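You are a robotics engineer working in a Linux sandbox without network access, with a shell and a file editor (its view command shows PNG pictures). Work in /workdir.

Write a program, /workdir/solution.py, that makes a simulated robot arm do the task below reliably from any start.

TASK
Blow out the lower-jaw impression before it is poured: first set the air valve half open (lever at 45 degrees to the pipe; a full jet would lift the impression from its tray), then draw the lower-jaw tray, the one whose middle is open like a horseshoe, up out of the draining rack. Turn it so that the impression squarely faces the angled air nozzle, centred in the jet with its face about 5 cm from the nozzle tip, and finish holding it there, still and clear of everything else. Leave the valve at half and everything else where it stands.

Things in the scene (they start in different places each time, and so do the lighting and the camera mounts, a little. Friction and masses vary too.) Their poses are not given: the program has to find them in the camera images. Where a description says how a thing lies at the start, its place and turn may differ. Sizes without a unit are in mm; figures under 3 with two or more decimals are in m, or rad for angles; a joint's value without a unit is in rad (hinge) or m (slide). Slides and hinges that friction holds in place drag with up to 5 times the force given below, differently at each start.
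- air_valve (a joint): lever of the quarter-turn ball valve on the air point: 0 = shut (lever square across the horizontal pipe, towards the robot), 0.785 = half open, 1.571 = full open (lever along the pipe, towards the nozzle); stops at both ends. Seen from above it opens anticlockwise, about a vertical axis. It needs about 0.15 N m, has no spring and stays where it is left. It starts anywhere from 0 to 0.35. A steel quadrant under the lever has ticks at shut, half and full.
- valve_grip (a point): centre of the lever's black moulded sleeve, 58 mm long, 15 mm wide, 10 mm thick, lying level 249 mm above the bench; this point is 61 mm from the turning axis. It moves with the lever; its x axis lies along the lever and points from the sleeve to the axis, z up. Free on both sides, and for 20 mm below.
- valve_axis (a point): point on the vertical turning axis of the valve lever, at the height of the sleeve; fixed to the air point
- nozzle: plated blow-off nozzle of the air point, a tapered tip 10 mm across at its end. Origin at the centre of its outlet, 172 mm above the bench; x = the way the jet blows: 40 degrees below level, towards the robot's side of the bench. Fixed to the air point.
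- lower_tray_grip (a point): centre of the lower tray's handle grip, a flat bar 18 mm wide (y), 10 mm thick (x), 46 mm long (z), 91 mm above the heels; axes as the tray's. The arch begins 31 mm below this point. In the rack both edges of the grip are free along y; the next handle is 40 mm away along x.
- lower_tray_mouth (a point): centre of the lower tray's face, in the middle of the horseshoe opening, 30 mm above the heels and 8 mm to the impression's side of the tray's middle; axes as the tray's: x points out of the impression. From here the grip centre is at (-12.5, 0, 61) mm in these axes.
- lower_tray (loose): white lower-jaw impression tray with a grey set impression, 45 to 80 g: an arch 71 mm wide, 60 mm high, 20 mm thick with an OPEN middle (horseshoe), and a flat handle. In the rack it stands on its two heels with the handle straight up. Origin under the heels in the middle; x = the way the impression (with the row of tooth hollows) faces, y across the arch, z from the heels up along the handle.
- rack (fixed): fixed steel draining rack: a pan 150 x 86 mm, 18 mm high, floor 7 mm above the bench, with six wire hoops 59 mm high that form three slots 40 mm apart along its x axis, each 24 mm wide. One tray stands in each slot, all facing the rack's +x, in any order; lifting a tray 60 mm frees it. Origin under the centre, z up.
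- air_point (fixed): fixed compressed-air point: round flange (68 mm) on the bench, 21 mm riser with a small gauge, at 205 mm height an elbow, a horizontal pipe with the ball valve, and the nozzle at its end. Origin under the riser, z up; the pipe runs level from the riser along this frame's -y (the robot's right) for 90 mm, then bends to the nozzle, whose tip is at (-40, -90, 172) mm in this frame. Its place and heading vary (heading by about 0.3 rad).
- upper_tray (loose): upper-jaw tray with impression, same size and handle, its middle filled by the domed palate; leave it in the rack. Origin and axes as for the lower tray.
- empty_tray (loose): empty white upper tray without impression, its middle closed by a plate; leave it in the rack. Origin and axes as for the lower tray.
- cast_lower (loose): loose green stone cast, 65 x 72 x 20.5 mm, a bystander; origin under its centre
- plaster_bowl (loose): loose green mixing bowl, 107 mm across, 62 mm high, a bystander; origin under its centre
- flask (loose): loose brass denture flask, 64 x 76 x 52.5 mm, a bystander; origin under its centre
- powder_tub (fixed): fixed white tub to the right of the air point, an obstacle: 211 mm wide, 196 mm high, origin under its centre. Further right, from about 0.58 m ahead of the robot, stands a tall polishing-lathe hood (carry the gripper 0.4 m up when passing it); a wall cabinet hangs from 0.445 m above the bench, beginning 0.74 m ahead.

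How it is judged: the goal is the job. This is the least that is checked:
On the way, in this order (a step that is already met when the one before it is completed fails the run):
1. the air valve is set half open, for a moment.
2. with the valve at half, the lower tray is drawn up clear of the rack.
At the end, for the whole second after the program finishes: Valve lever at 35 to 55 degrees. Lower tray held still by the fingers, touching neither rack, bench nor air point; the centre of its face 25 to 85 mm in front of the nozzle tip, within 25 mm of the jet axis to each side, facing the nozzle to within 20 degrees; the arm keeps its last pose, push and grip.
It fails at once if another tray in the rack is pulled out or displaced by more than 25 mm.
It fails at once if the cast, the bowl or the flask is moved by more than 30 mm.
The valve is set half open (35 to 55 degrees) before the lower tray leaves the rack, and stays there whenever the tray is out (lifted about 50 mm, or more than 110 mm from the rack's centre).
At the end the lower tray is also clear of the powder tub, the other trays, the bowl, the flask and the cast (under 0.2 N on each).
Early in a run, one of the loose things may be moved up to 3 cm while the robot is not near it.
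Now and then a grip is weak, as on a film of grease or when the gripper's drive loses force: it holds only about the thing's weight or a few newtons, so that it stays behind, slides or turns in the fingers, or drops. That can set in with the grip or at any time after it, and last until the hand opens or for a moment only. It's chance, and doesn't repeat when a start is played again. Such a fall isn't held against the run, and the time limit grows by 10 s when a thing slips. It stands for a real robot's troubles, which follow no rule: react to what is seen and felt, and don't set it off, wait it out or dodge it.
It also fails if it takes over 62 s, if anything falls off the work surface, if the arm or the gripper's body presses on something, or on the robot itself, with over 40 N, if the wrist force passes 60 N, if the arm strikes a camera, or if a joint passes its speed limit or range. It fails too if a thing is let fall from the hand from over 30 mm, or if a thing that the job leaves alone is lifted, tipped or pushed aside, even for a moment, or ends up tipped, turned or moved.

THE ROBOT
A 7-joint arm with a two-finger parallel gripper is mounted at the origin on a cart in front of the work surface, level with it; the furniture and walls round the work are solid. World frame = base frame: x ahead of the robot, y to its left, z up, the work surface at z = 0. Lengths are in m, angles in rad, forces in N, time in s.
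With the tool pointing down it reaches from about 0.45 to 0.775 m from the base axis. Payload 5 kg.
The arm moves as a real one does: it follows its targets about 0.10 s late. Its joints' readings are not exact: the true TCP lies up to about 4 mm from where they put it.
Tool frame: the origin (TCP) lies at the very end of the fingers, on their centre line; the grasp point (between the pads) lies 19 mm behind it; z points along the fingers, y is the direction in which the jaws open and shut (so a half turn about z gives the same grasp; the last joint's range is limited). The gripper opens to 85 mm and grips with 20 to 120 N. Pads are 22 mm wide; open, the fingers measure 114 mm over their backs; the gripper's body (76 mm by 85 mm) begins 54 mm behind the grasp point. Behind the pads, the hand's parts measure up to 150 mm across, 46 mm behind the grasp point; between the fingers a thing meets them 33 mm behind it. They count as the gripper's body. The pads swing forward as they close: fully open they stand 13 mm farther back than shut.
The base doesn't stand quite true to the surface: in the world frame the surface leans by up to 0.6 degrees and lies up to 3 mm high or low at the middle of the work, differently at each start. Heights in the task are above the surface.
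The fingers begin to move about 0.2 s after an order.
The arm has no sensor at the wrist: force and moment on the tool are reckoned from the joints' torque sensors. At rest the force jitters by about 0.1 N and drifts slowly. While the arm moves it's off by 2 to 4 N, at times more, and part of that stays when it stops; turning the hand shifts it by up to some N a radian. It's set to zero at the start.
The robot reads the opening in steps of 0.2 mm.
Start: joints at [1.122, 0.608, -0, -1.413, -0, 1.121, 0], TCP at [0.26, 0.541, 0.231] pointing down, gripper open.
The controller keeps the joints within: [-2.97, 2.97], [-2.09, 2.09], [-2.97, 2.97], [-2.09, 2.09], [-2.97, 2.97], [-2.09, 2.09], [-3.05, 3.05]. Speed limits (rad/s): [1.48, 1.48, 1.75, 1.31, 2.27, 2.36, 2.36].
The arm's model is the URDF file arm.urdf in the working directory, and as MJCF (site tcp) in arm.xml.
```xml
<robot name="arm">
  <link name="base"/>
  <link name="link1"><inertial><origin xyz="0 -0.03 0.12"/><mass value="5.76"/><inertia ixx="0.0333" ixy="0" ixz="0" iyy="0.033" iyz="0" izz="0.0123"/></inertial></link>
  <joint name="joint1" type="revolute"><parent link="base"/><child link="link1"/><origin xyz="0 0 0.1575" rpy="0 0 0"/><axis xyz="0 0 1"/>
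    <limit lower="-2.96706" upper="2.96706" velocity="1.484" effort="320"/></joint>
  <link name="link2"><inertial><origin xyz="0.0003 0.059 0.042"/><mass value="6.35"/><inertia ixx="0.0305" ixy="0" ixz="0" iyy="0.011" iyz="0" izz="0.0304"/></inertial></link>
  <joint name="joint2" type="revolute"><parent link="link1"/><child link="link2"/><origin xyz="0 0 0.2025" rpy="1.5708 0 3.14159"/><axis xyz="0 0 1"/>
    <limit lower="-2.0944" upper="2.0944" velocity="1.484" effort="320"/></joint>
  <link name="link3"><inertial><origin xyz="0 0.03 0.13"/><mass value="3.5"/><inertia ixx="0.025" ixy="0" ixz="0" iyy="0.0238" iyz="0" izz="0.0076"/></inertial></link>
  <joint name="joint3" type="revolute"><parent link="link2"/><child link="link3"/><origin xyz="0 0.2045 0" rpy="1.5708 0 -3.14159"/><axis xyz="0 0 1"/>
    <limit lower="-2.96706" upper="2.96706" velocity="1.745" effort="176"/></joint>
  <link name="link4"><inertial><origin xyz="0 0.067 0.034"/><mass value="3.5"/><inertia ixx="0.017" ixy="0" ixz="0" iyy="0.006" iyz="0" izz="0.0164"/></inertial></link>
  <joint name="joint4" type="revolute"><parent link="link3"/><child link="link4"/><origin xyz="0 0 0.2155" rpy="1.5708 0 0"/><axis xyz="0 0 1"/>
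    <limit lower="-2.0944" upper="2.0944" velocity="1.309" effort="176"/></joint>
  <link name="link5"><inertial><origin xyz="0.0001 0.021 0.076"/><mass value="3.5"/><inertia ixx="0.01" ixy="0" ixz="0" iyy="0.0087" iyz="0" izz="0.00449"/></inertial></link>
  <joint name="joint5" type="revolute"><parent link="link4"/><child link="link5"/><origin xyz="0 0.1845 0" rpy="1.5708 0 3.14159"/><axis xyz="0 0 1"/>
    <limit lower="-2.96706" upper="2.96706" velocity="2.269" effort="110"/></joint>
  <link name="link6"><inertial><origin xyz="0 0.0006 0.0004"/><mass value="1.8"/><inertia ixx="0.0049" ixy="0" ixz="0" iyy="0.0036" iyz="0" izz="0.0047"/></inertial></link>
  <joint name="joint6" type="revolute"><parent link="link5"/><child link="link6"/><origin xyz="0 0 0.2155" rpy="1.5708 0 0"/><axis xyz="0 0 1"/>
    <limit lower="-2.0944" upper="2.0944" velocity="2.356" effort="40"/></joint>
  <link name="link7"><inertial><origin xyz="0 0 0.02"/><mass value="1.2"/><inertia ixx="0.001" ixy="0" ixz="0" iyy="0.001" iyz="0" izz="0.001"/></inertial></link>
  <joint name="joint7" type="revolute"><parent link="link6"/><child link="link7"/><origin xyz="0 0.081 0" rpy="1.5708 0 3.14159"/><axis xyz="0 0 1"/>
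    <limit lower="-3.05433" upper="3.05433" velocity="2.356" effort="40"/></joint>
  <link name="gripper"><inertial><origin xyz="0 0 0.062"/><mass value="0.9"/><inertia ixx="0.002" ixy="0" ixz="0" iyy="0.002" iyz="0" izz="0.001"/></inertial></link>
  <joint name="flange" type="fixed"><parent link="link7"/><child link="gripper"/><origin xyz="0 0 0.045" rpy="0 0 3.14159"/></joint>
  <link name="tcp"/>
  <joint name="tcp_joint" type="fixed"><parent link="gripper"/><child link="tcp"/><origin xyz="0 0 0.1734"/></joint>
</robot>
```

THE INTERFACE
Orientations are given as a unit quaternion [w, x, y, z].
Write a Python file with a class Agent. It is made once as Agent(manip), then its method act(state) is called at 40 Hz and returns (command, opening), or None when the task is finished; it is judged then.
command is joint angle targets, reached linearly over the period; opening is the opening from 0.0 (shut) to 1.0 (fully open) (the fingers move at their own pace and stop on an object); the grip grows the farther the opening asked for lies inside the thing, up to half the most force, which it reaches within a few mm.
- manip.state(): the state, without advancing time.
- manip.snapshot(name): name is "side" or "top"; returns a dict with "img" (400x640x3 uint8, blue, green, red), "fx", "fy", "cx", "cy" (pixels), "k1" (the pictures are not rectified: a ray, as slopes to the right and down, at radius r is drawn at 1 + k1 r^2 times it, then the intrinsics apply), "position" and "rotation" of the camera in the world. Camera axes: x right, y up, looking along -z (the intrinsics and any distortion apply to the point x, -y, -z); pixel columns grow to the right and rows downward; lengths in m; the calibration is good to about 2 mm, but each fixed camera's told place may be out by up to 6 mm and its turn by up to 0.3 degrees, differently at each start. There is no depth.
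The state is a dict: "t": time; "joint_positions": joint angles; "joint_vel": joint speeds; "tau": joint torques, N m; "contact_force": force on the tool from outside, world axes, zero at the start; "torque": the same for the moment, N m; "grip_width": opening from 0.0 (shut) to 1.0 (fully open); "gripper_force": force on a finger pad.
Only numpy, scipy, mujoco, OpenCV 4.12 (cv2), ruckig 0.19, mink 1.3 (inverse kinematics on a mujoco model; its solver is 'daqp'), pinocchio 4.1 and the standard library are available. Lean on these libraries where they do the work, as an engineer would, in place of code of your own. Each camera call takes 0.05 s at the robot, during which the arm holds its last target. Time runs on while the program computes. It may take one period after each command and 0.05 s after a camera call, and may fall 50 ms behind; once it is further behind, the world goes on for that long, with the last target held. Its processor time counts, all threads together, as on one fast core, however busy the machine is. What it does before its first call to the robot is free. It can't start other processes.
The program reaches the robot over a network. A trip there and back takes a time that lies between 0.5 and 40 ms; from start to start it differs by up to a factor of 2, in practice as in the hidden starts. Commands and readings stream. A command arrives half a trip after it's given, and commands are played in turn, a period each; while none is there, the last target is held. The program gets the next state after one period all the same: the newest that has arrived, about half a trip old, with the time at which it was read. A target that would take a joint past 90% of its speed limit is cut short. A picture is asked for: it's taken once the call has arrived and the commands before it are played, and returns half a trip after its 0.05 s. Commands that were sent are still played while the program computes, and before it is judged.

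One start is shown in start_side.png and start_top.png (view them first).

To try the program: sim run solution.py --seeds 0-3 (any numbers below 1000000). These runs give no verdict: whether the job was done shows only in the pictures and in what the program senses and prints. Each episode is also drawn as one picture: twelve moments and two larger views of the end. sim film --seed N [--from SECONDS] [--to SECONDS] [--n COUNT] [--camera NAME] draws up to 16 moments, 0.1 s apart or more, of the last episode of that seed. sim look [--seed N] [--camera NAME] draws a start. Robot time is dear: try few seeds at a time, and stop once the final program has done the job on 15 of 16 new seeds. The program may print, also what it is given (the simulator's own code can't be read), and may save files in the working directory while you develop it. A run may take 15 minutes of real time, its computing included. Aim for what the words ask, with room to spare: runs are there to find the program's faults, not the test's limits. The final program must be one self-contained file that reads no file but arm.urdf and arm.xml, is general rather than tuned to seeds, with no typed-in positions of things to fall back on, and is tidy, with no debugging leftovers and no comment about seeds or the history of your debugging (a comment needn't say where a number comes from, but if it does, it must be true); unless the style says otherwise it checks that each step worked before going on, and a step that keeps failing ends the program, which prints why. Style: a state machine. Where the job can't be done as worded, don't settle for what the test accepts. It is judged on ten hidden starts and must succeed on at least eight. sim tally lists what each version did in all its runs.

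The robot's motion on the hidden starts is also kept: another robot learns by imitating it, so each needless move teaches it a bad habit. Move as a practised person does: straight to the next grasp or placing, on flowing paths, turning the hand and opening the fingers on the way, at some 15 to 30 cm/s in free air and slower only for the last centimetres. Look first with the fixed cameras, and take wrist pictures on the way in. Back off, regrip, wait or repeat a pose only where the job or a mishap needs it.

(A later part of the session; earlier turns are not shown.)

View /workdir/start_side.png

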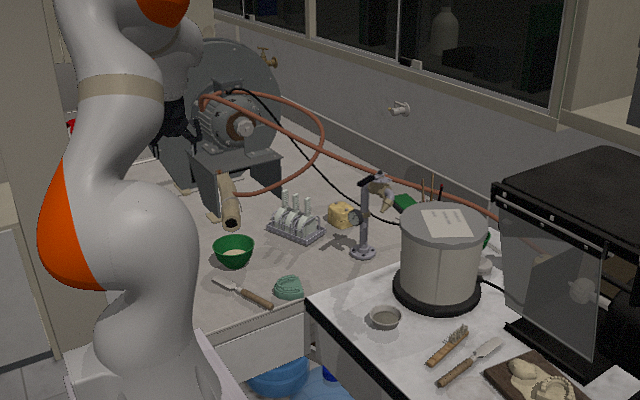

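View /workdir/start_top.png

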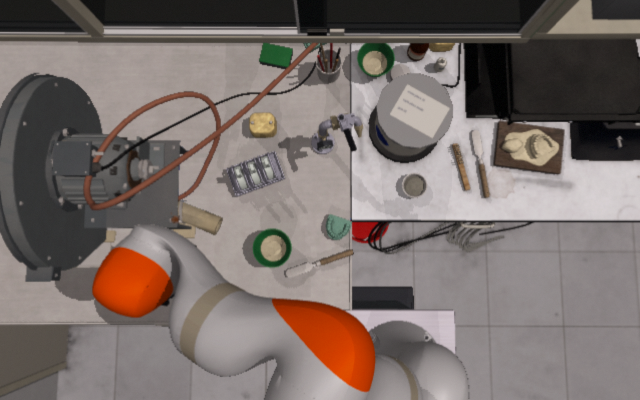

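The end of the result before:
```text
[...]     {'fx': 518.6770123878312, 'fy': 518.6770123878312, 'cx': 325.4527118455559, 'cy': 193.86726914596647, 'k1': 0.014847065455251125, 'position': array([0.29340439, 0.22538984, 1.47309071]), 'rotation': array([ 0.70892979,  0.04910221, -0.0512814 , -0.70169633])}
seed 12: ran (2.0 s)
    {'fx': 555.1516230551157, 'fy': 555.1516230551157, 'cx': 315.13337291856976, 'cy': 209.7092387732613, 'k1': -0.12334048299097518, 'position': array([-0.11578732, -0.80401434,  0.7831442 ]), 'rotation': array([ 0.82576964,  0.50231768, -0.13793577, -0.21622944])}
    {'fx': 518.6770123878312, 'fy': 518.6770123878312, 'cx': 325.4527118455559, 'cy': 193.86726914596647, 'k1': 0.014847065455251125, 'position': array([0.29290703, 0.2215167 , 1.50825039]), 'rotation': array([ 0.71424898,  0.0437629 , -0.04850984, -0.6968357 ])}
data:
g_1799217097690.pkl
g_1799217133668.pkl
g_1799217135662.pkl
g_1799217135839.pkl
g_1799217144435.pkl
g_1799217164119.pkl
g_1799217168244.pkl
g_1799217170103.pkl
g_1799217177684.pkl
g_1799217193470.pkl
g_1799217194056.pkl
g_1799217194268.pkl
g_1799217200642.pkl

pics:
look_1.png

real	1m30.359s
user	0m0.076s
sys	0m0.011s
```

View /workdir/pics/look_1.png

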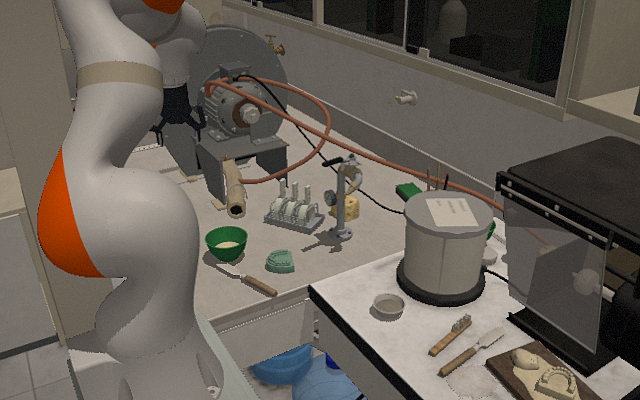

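```bash
cd /workdir; cat > dev/common.py <<'E'
import pickle, glob, numpy as np, cv2
from scipy.spatial.transform import Rotation as Rot
class Cam:
    def __init__(s,d):
        s.__dict__.update(d); s.R=Rot.from_quat(d['rotation'],scalar_first=True).as_matrix(); s.p=np.array(d['position'])
    def proj(s,P):
        c=(np.asarray(P,float)-s.p)@s.R
        u=c[...,0]/-c[...,2]; v=c[...,1]/c[...,2]
        k=1+s.k1*(u*u+v*v)
        return np.stack([s.cx+s.fx*u*k,s.cy+s.fy*v*k],-1)
    def ray(s,px):
        px=np.asarray(px,float); d=np.stack([(px[...,0]-s.cx)/s.fx,(px[...,1]-s.cy)/s.fy],-1); u=d.copy()
        for _ in range(8): u=d/(1+s.k1*(u*u).sum(-1,keepdims=True))
        return np.stack([u[...,0],-u[...,1],-np.ones_like(u[...,0])],-1)@s.R.T
    def at(s,px,z):
        r=s.ray(px); return s.p+r*((z-s.p[2])/r[...,2:])
def load(i):
    d=pickle.load(open(f'/workdir/data/s{i}.pkl','rb'))
    out=[]
    for c in ('side','top'):
        cam=Cam(d[c][0]); cam.avg=np.mean([x['img'].astype(np.float32) for x in d[c]],0); out.append(cam)
    return out
E
python - <<'E'
import glob,pickle,os
xs=[-0.13342073,-0.10944963,-0.11225385,-0.14157958,-0.12230975,-0.10487282,-0.1250831,-0.13527126,-0.10233942,-0.10959267,-0.11376531,-0.13126063,-0.11578732]
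for f in glob.glob('data/g_*'):
    x=pickle.load(open(f,'rb'))['side'][0]['position'][0]
    i=min(range(13),key=lambda i:abs(xs[i]-x)); os.rename(f,f'data/s{i}.pkl')
E
cd dev; python - <<'E'
from common import *
S=[];T=[]
for i in range(12):
    s,t=load(i)
    for cam,L,w,h,f,P in((s,S,160,125,3,[.62,.2,.1]),(t,T,200,160,2.4,[.62,.22,.1])):
        u,v=cam.proj(P).astype(int)
        im=cv2.resize(cam.avg[v-h//2:v-h//2+h,u-w//2:u+w//2],None,fx=f,fy=f,interpolation=cv2.INTER_CUBIC)
        im=np.clip(im*1.3,0,255).astype(np.uint8);cv2.putText(im,str(i),(5,25),0,1,(0,0,255),2);L.append(im)
for n,L in(('a',S),('b',T)): cv2.imwrite(f'/tmp/{n}.png',np.vstack([np.hstack(L[k:k+4]) for k in (0,4,8)]))
E
```

View /tmp/a.png

View /tmp/b.png

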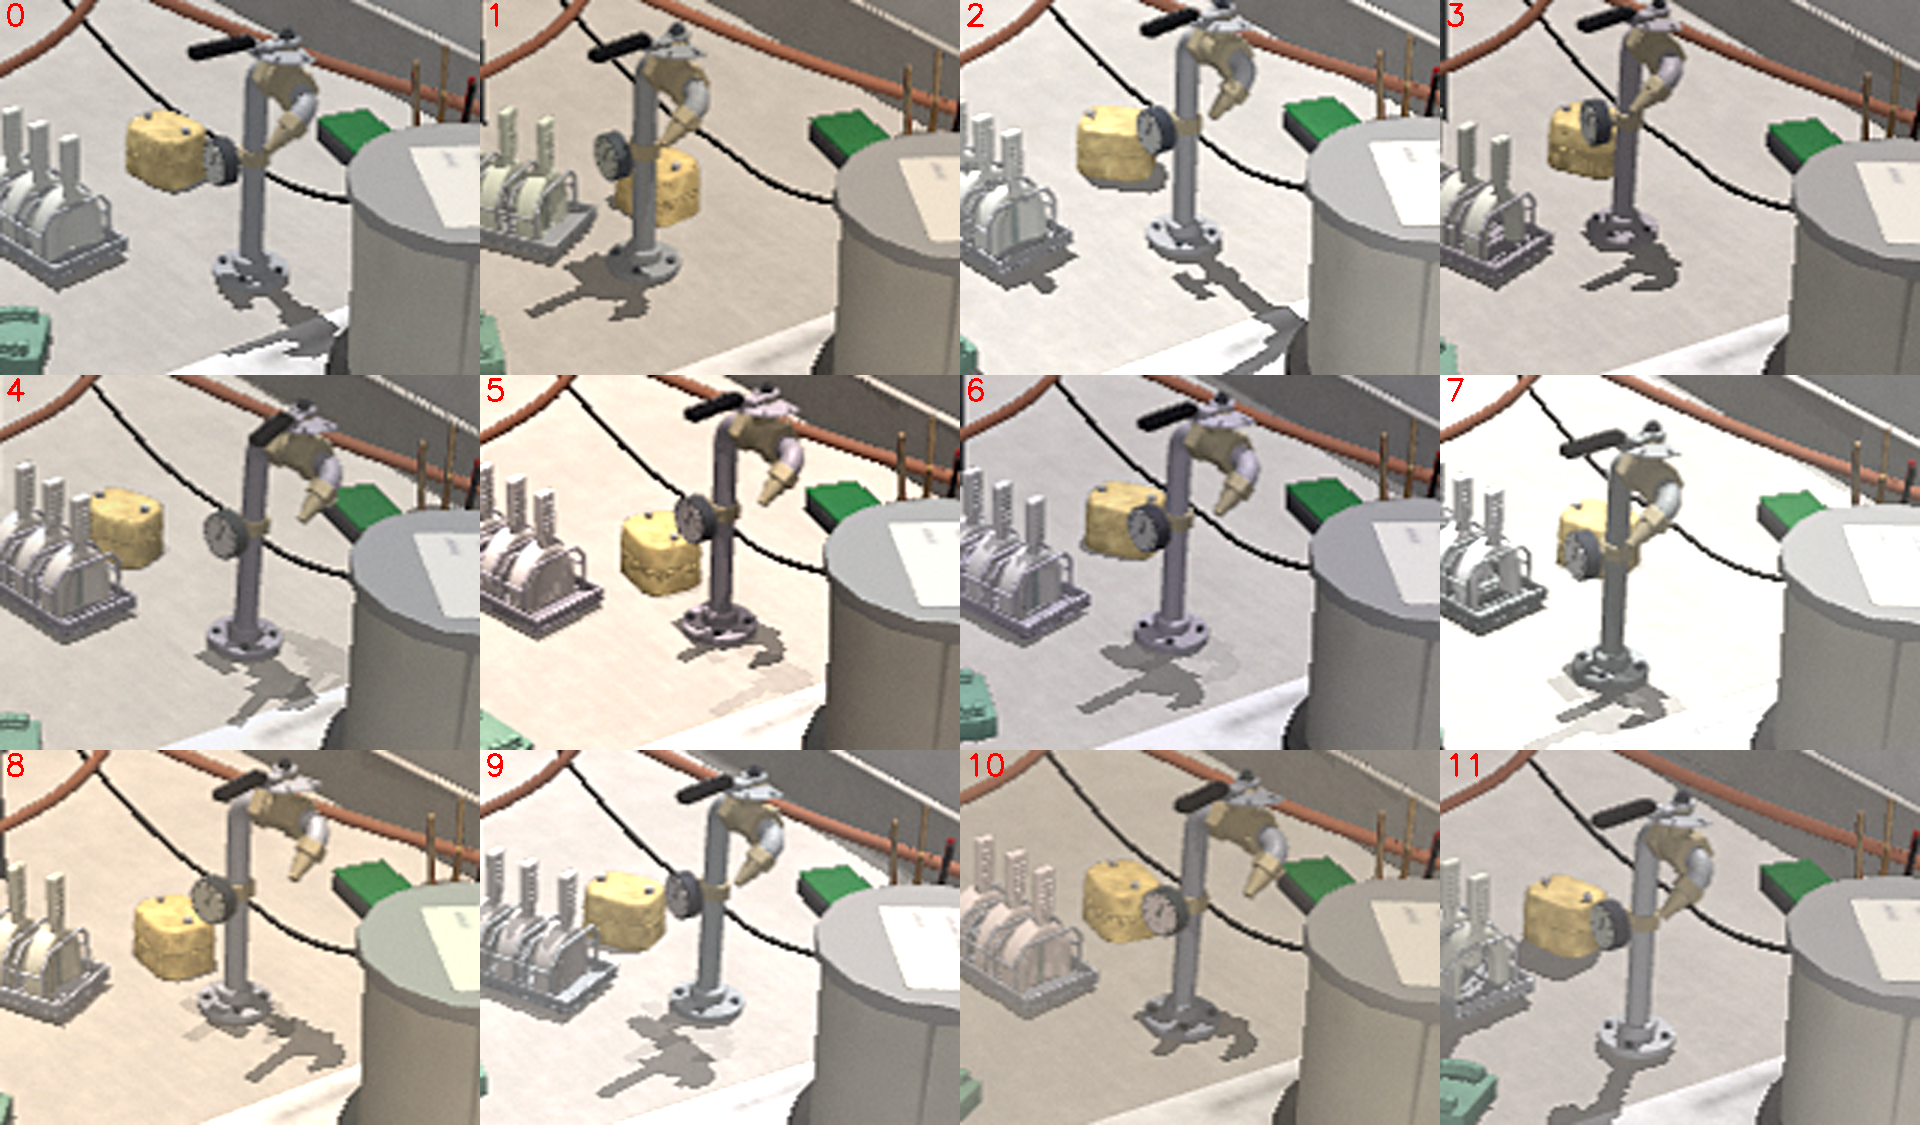

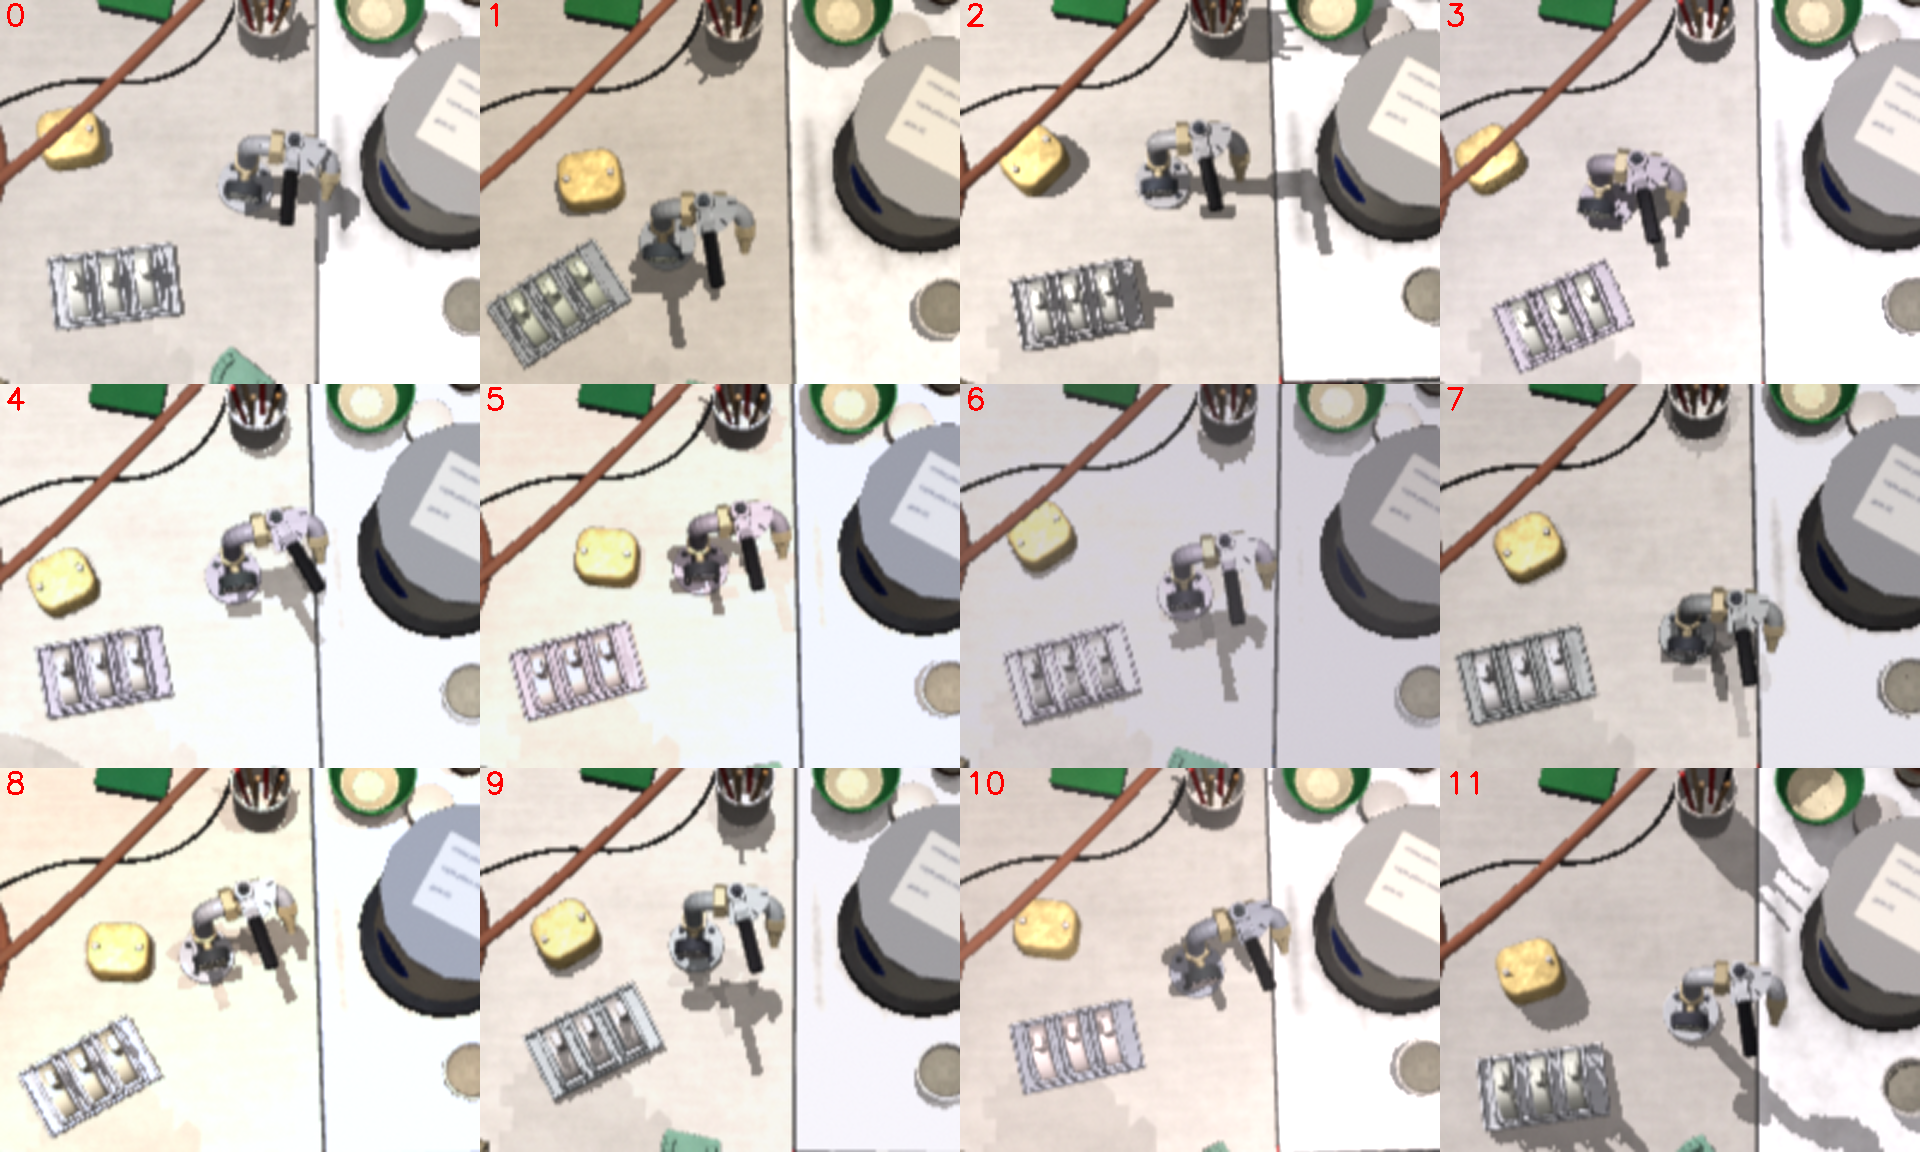

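```bash
cd /workdir/dev; cat > crops.py <<'E'
from common import *
# rough rack centres read off the top montage
c={0:(115,287),1:(78,303),2:(116,305),3:(124,316),4:(105,287),5:(98,287),6:(112,290),7:(86,291),8:(91,308),9:(115,274),10:(117,278),11:(105,318)}
S=[];T=[]
for i in range(12):
    s,t=load(i)
    u,v=t.proj([.62,.22,.1]).astype(int)
    P=t.at(np.array([u-100,v-80])+np.array(c[i])/2.4,.015); print(i,P.round(3))
    for cam,L,w,h,f,z in((s,S,70,66,7,.05),(t,T,70,56,7,.015)):
        u,v=cam.proj([P[0],P[1],z]).astype(int)
        im=cam.avg[v-h//2:v-h//2+h,u-w//2:u+w//2]
        im=im/np.percentile(im,99,axis=(0,1))*250
        im=cv2.resize(im.astype(np.float32),None,fx=f,fy=f,interpolation=cv2.INTER_CUBIC)
        im=np.clip(im,0,255).astype(np.uint8);cv2.putText(im,str(i),(5,25),0,1,(0,0,255),2);L.append(im)
for n,L in(('a',S),('b',T)): cv2.imwrite(f'/tmp/{n}.png',np.vstack([np.hstack(L[k:k+4]) for k in (0,4,8)]))
E
python crops.py
```

View /tmp/a.png

View /tmp/b.png

```text
0 [0.524 0.371 0.015]
1 [0.509 0.415 0.015]
2 [0.505 0.377 0.015]
3 [0.492 0.363 0.015]
4 [0.531 0.384 0.015]
5 [0.527 0.397 0.015]
6 [0.515 0.373 0.015]
7 [0.522 0.404 0.015]
8 [0.504 0.404 0.015]
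9 [0.538 0.373 0.015]
10 [0.537 0.372 0.015]
11 [0.487 0.38  0.015]
```

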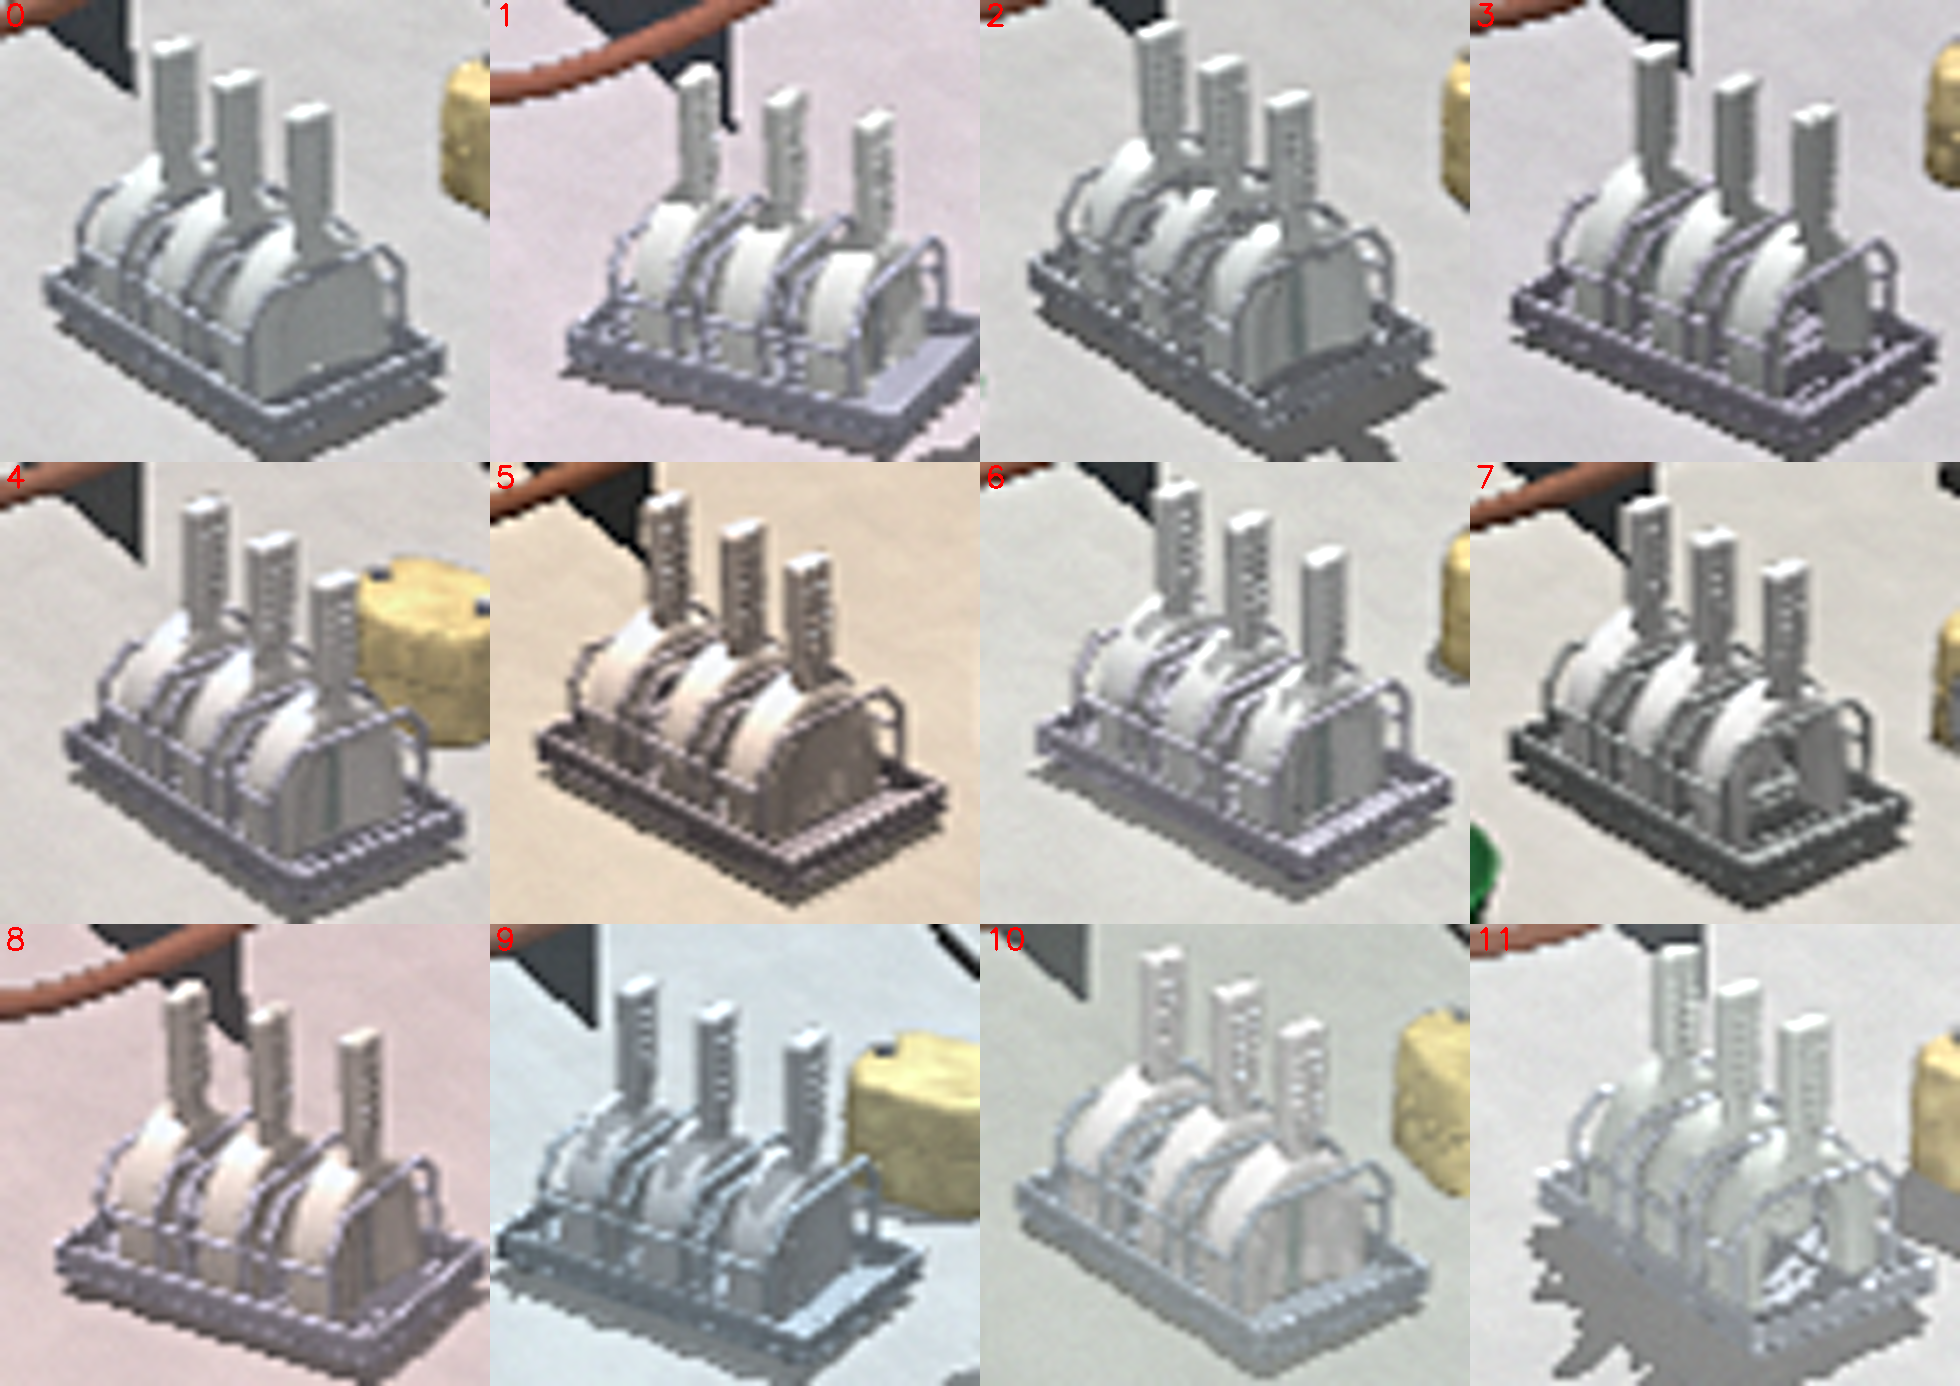

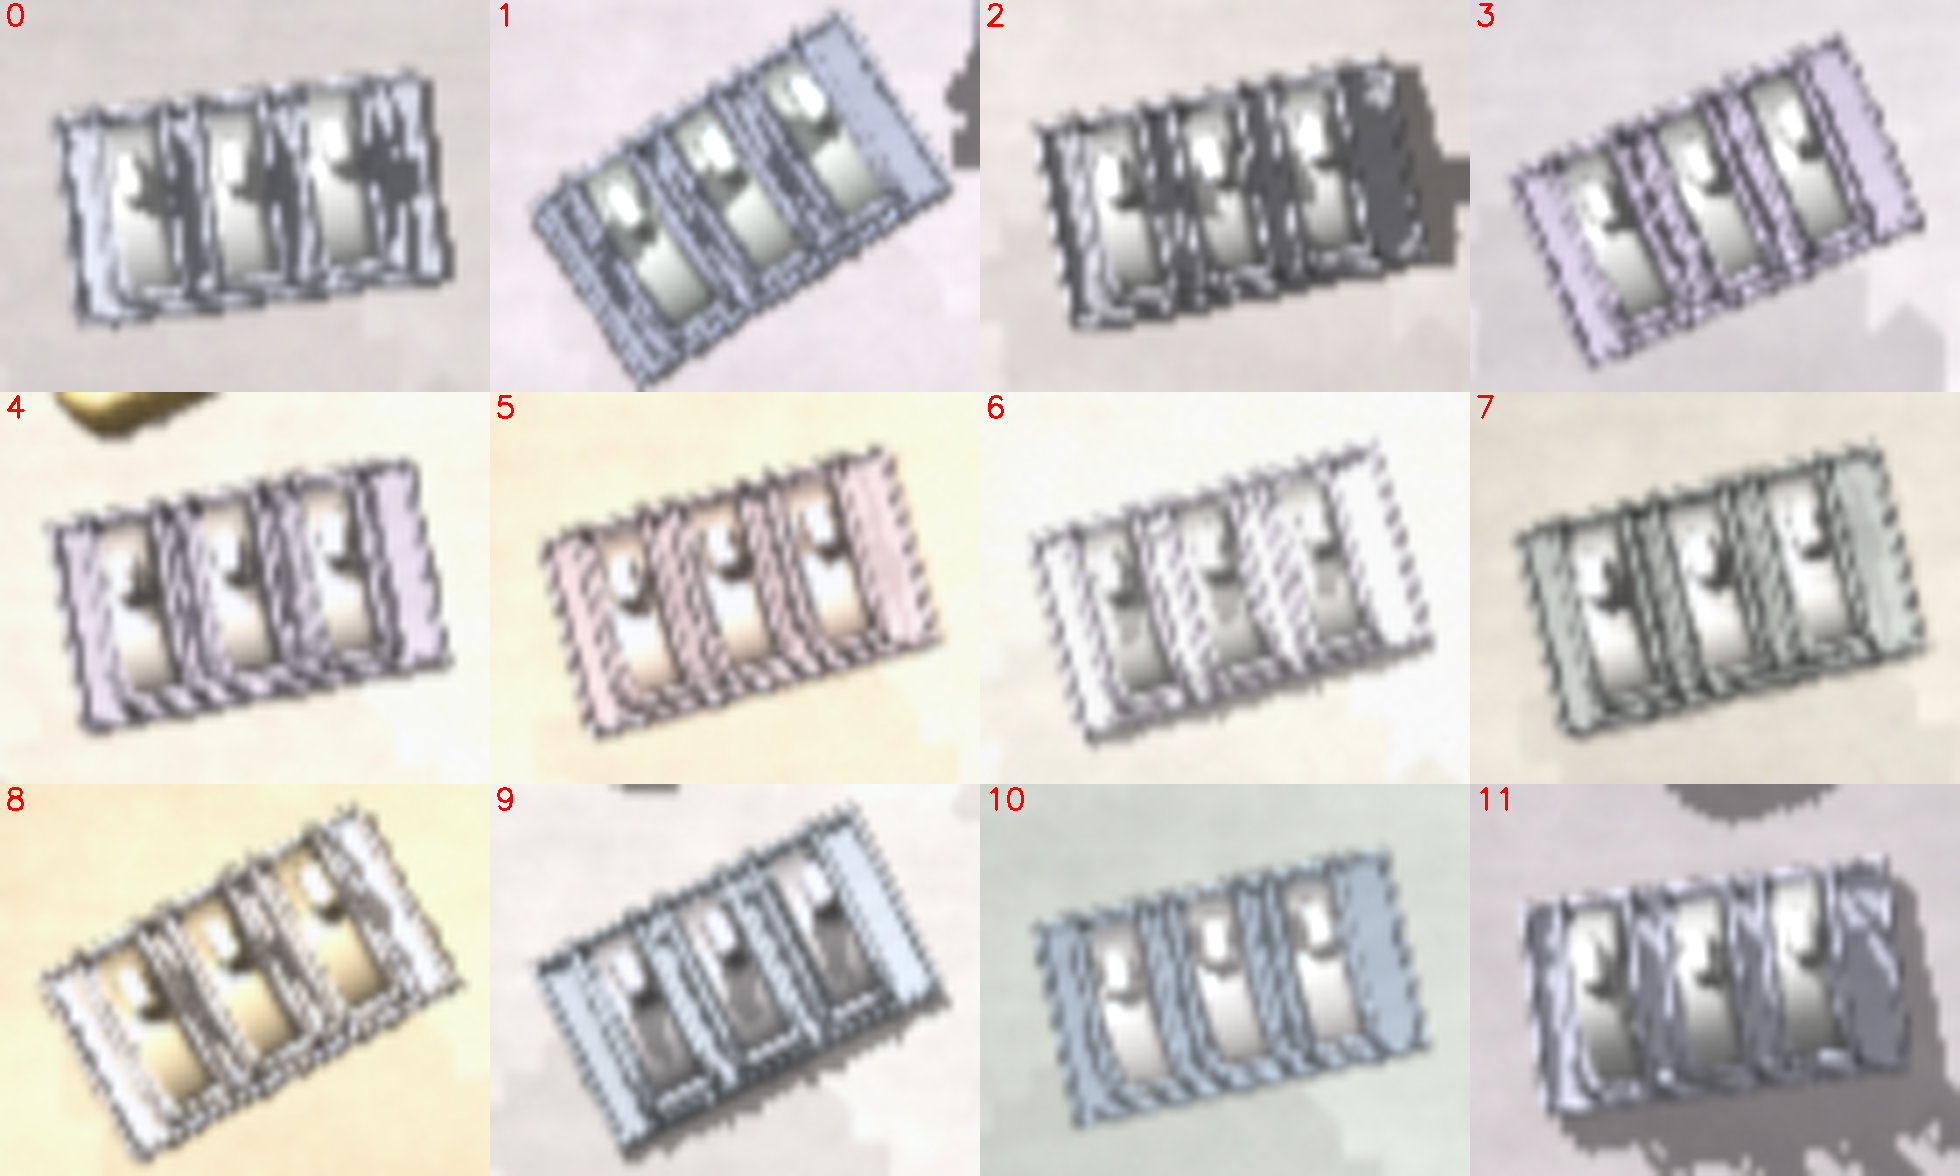

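```bash
cd /workdir; for g in egl osmesa glfw; do MUJOCO_GL=$g python -c "
import mujoco
print(mujoco.__version__)
m=mujoco.MjModel.from_xml_path('arm.xml');r=mujoco.Renderer(m);print('$g ok')" 2>&1 | tail -1; done; which gcc cc g++ clang; python -c "
import pkgutil;print([m.name for m in pkgutil.iter_modules() if 'site-packages' in str(m.module_finder)])"; sim film --seed 2 --n 2; time sim look --seed 2 --camera side;  ls pics; free -g
```

```bash
cd /workdir/dev; python - <<'E'
from common import *
L=[]
for i,P in ((2,[.505,.377,.05]),(5,[.527,.397,.05]),(0,[.524,.371,.05]),(4,[.531,.384,.05])):
    s,t=load(i)
    print(i,(s.img-s.avg).std()*np.sqrt(4/3),(t.img-t.avg).std()*np.sqrt(4/3))
    u,v=s.proj(P).astype(int)
    im=s.avg[v-22:v+26,u-32:u+32]
    im=im/np.percentile(im,99)*255
    L.append(np.clip(cv2.resize(im.astype(np.float32),None,fx=14,fy=14,interpolation=cv2.INTER_NEAREST),0,255).astype(np.uint8))
cv2.imwrite('/tmp/a.png',np.vstack([np.hstack(L[:2]),np.hstack(L[2:])]))
E
```

View /tmp/a.png

```text
AttributeError: 'NoneType' object has no attribute 'eglQueryString'
AttributeError: 'NoneType' object has no attribute 'glGetError'
3.10.0
['coal', 'eigenpy', 'hppfcl', 'pinocchio', 'OpenGL', 'PIL', 'absl', 'etils', 'fsspec', 'glfw', 'importlib_resources', 'mujoco', 'numpy', 'scipy', 'zipp']
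picture: /workdir/pics/part_0_2.png
picture: /workdir/pics/look_3.png
look_1.png
look_3.png
part_0_2.png
               total        used        free      shared  buff/cache   available
Mem:               7           0           6           0           0           7
Swap:              0           0           0
which: no gcc in (/usr/local/sbin:/usr/local/bin:/usr/sbin:/usr/bin:/sbin:/bin)
which: no cc in (/usr/local/sbin:/usr/local/bin:/usr/sbin:/usr/bin:/sbin:/bin)
which: no g++ in (/usr/local/sbin:/usr/local/bin:/usr/sbin:/usr/bin:/sbin:/bin)
which: no clang in (/usr/local/sbin:/usr/local/bin:/usr/sbin:/usr/bin:/sbin:/bin)

real	0m1.599s
user	0m0.030s
sys	0m0.011s
```

```text
2 2.9357490562761503 0.8325158433171671
5 3.1388479215179315 0.8512042419935466
0 3.0282276989188253 0.8240587016343656
4 3.18602946414526 0.8478326176445412
```

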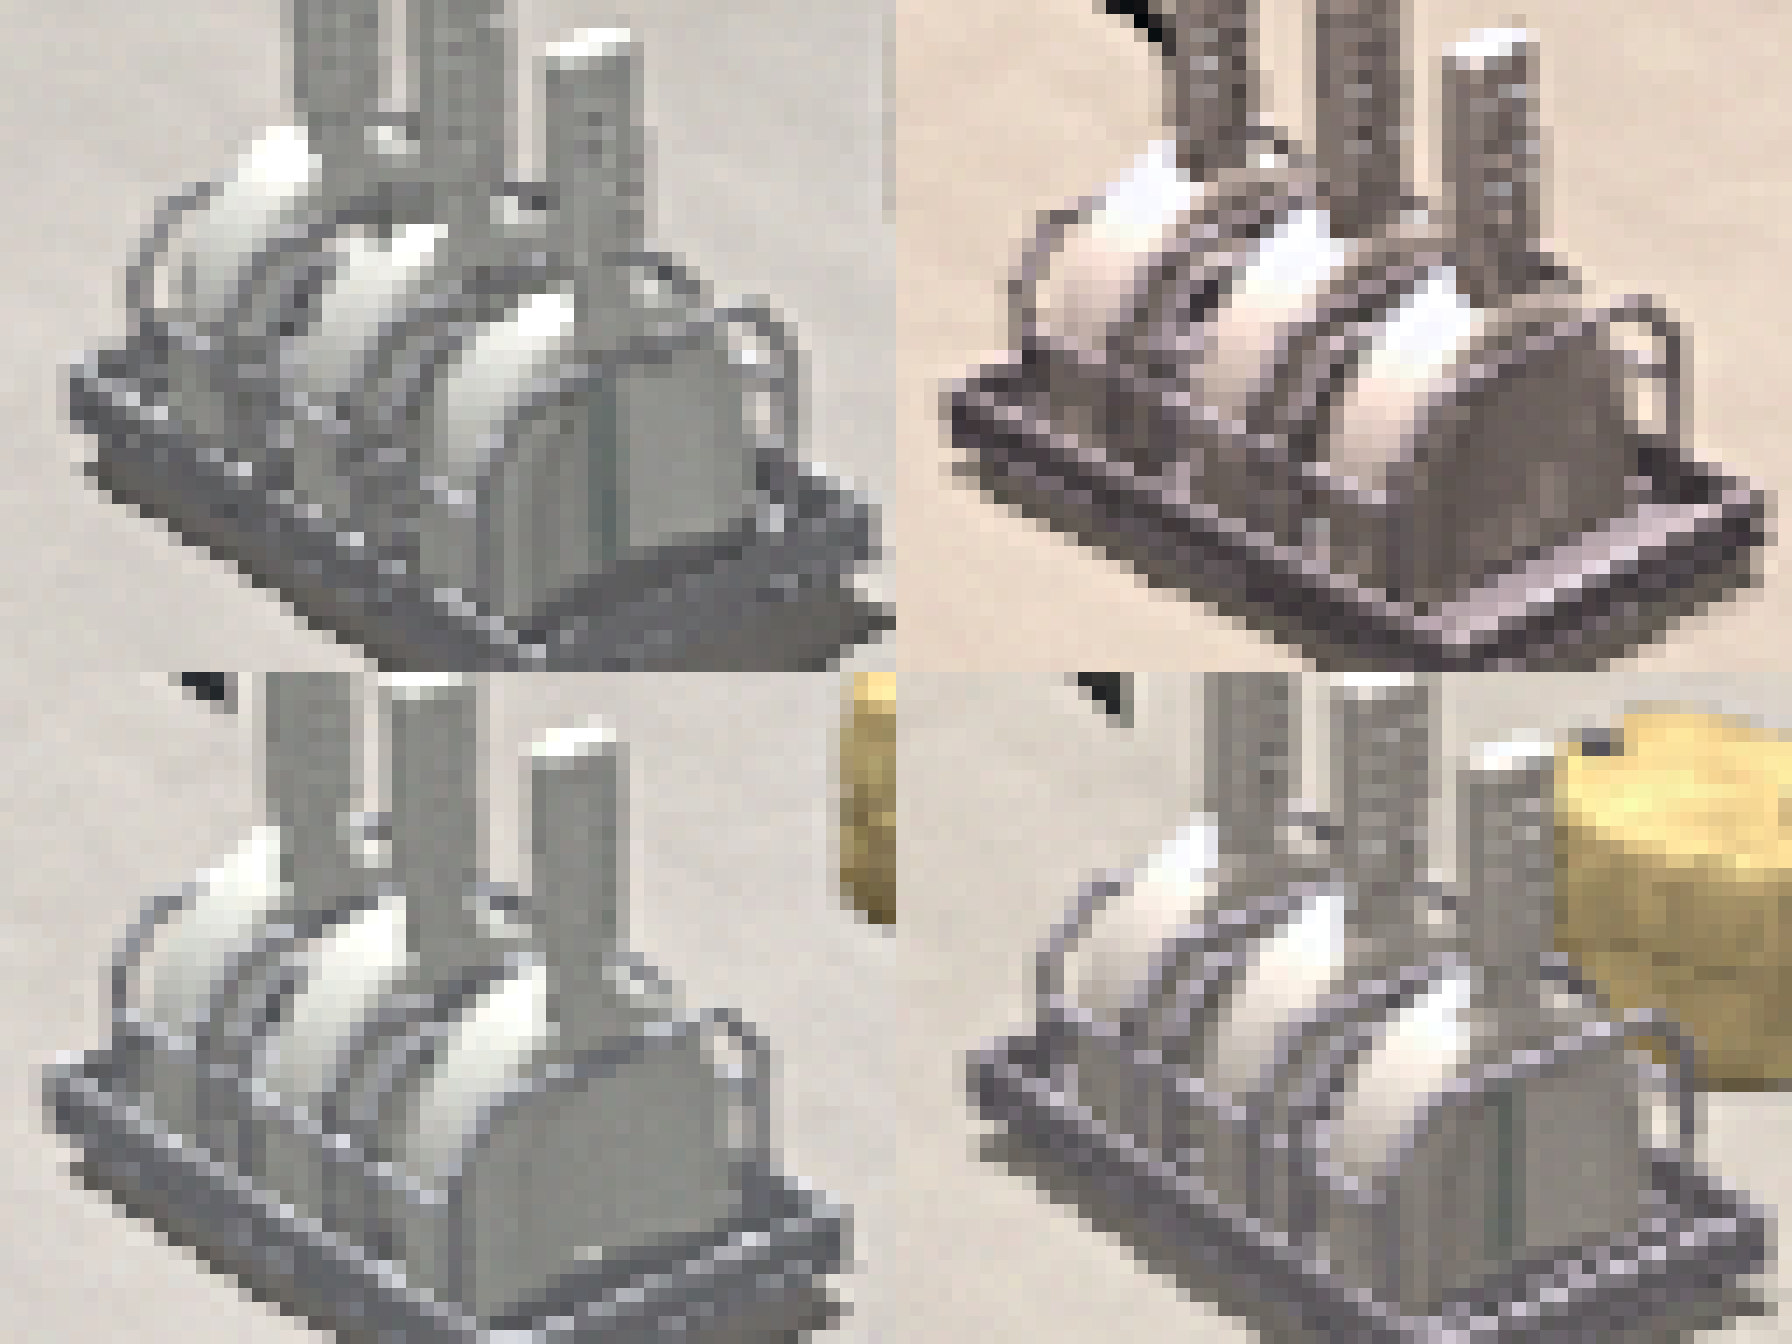

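View /workdir/pics/part_0_2.png

```bash
cd /workdir; python - <<'E'
import cv2,sys
sys.path.insert(0,'dev')
from common import *
a=cv2.imread('pics/look_3.png');print(a.shape)
s,t=load(2); print((a-s.avg).std(),(a.astype(float)-s.img).std(), (a-s.avg).mean())
E
sim film --seed 2 --n 1 --camera x; sim look --seed 2 --camera top; sim tally
```

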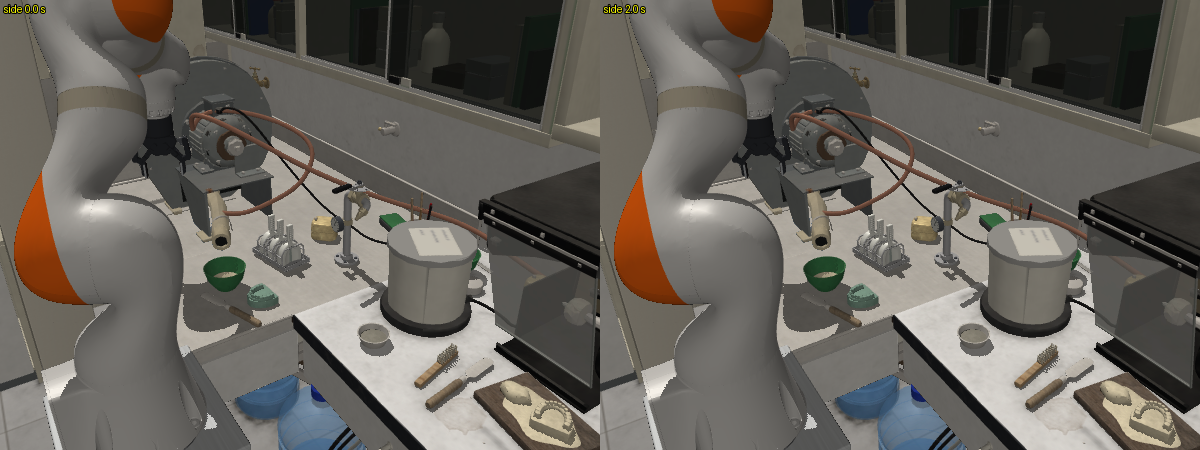

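```text
(400, 640, 3)
3.2831616 4.152700054773044 -0.0047822264
picture: /workdir/pics/look_4.png
version 1, dev/grab.py: 13 runs, on seeds 0-12; peak wrist force 0 N, highest fall 0 mm, largest shift of a thing to be left alone 0 mm
The program as it stands hasn't run.
refused: cameras: side, top
```

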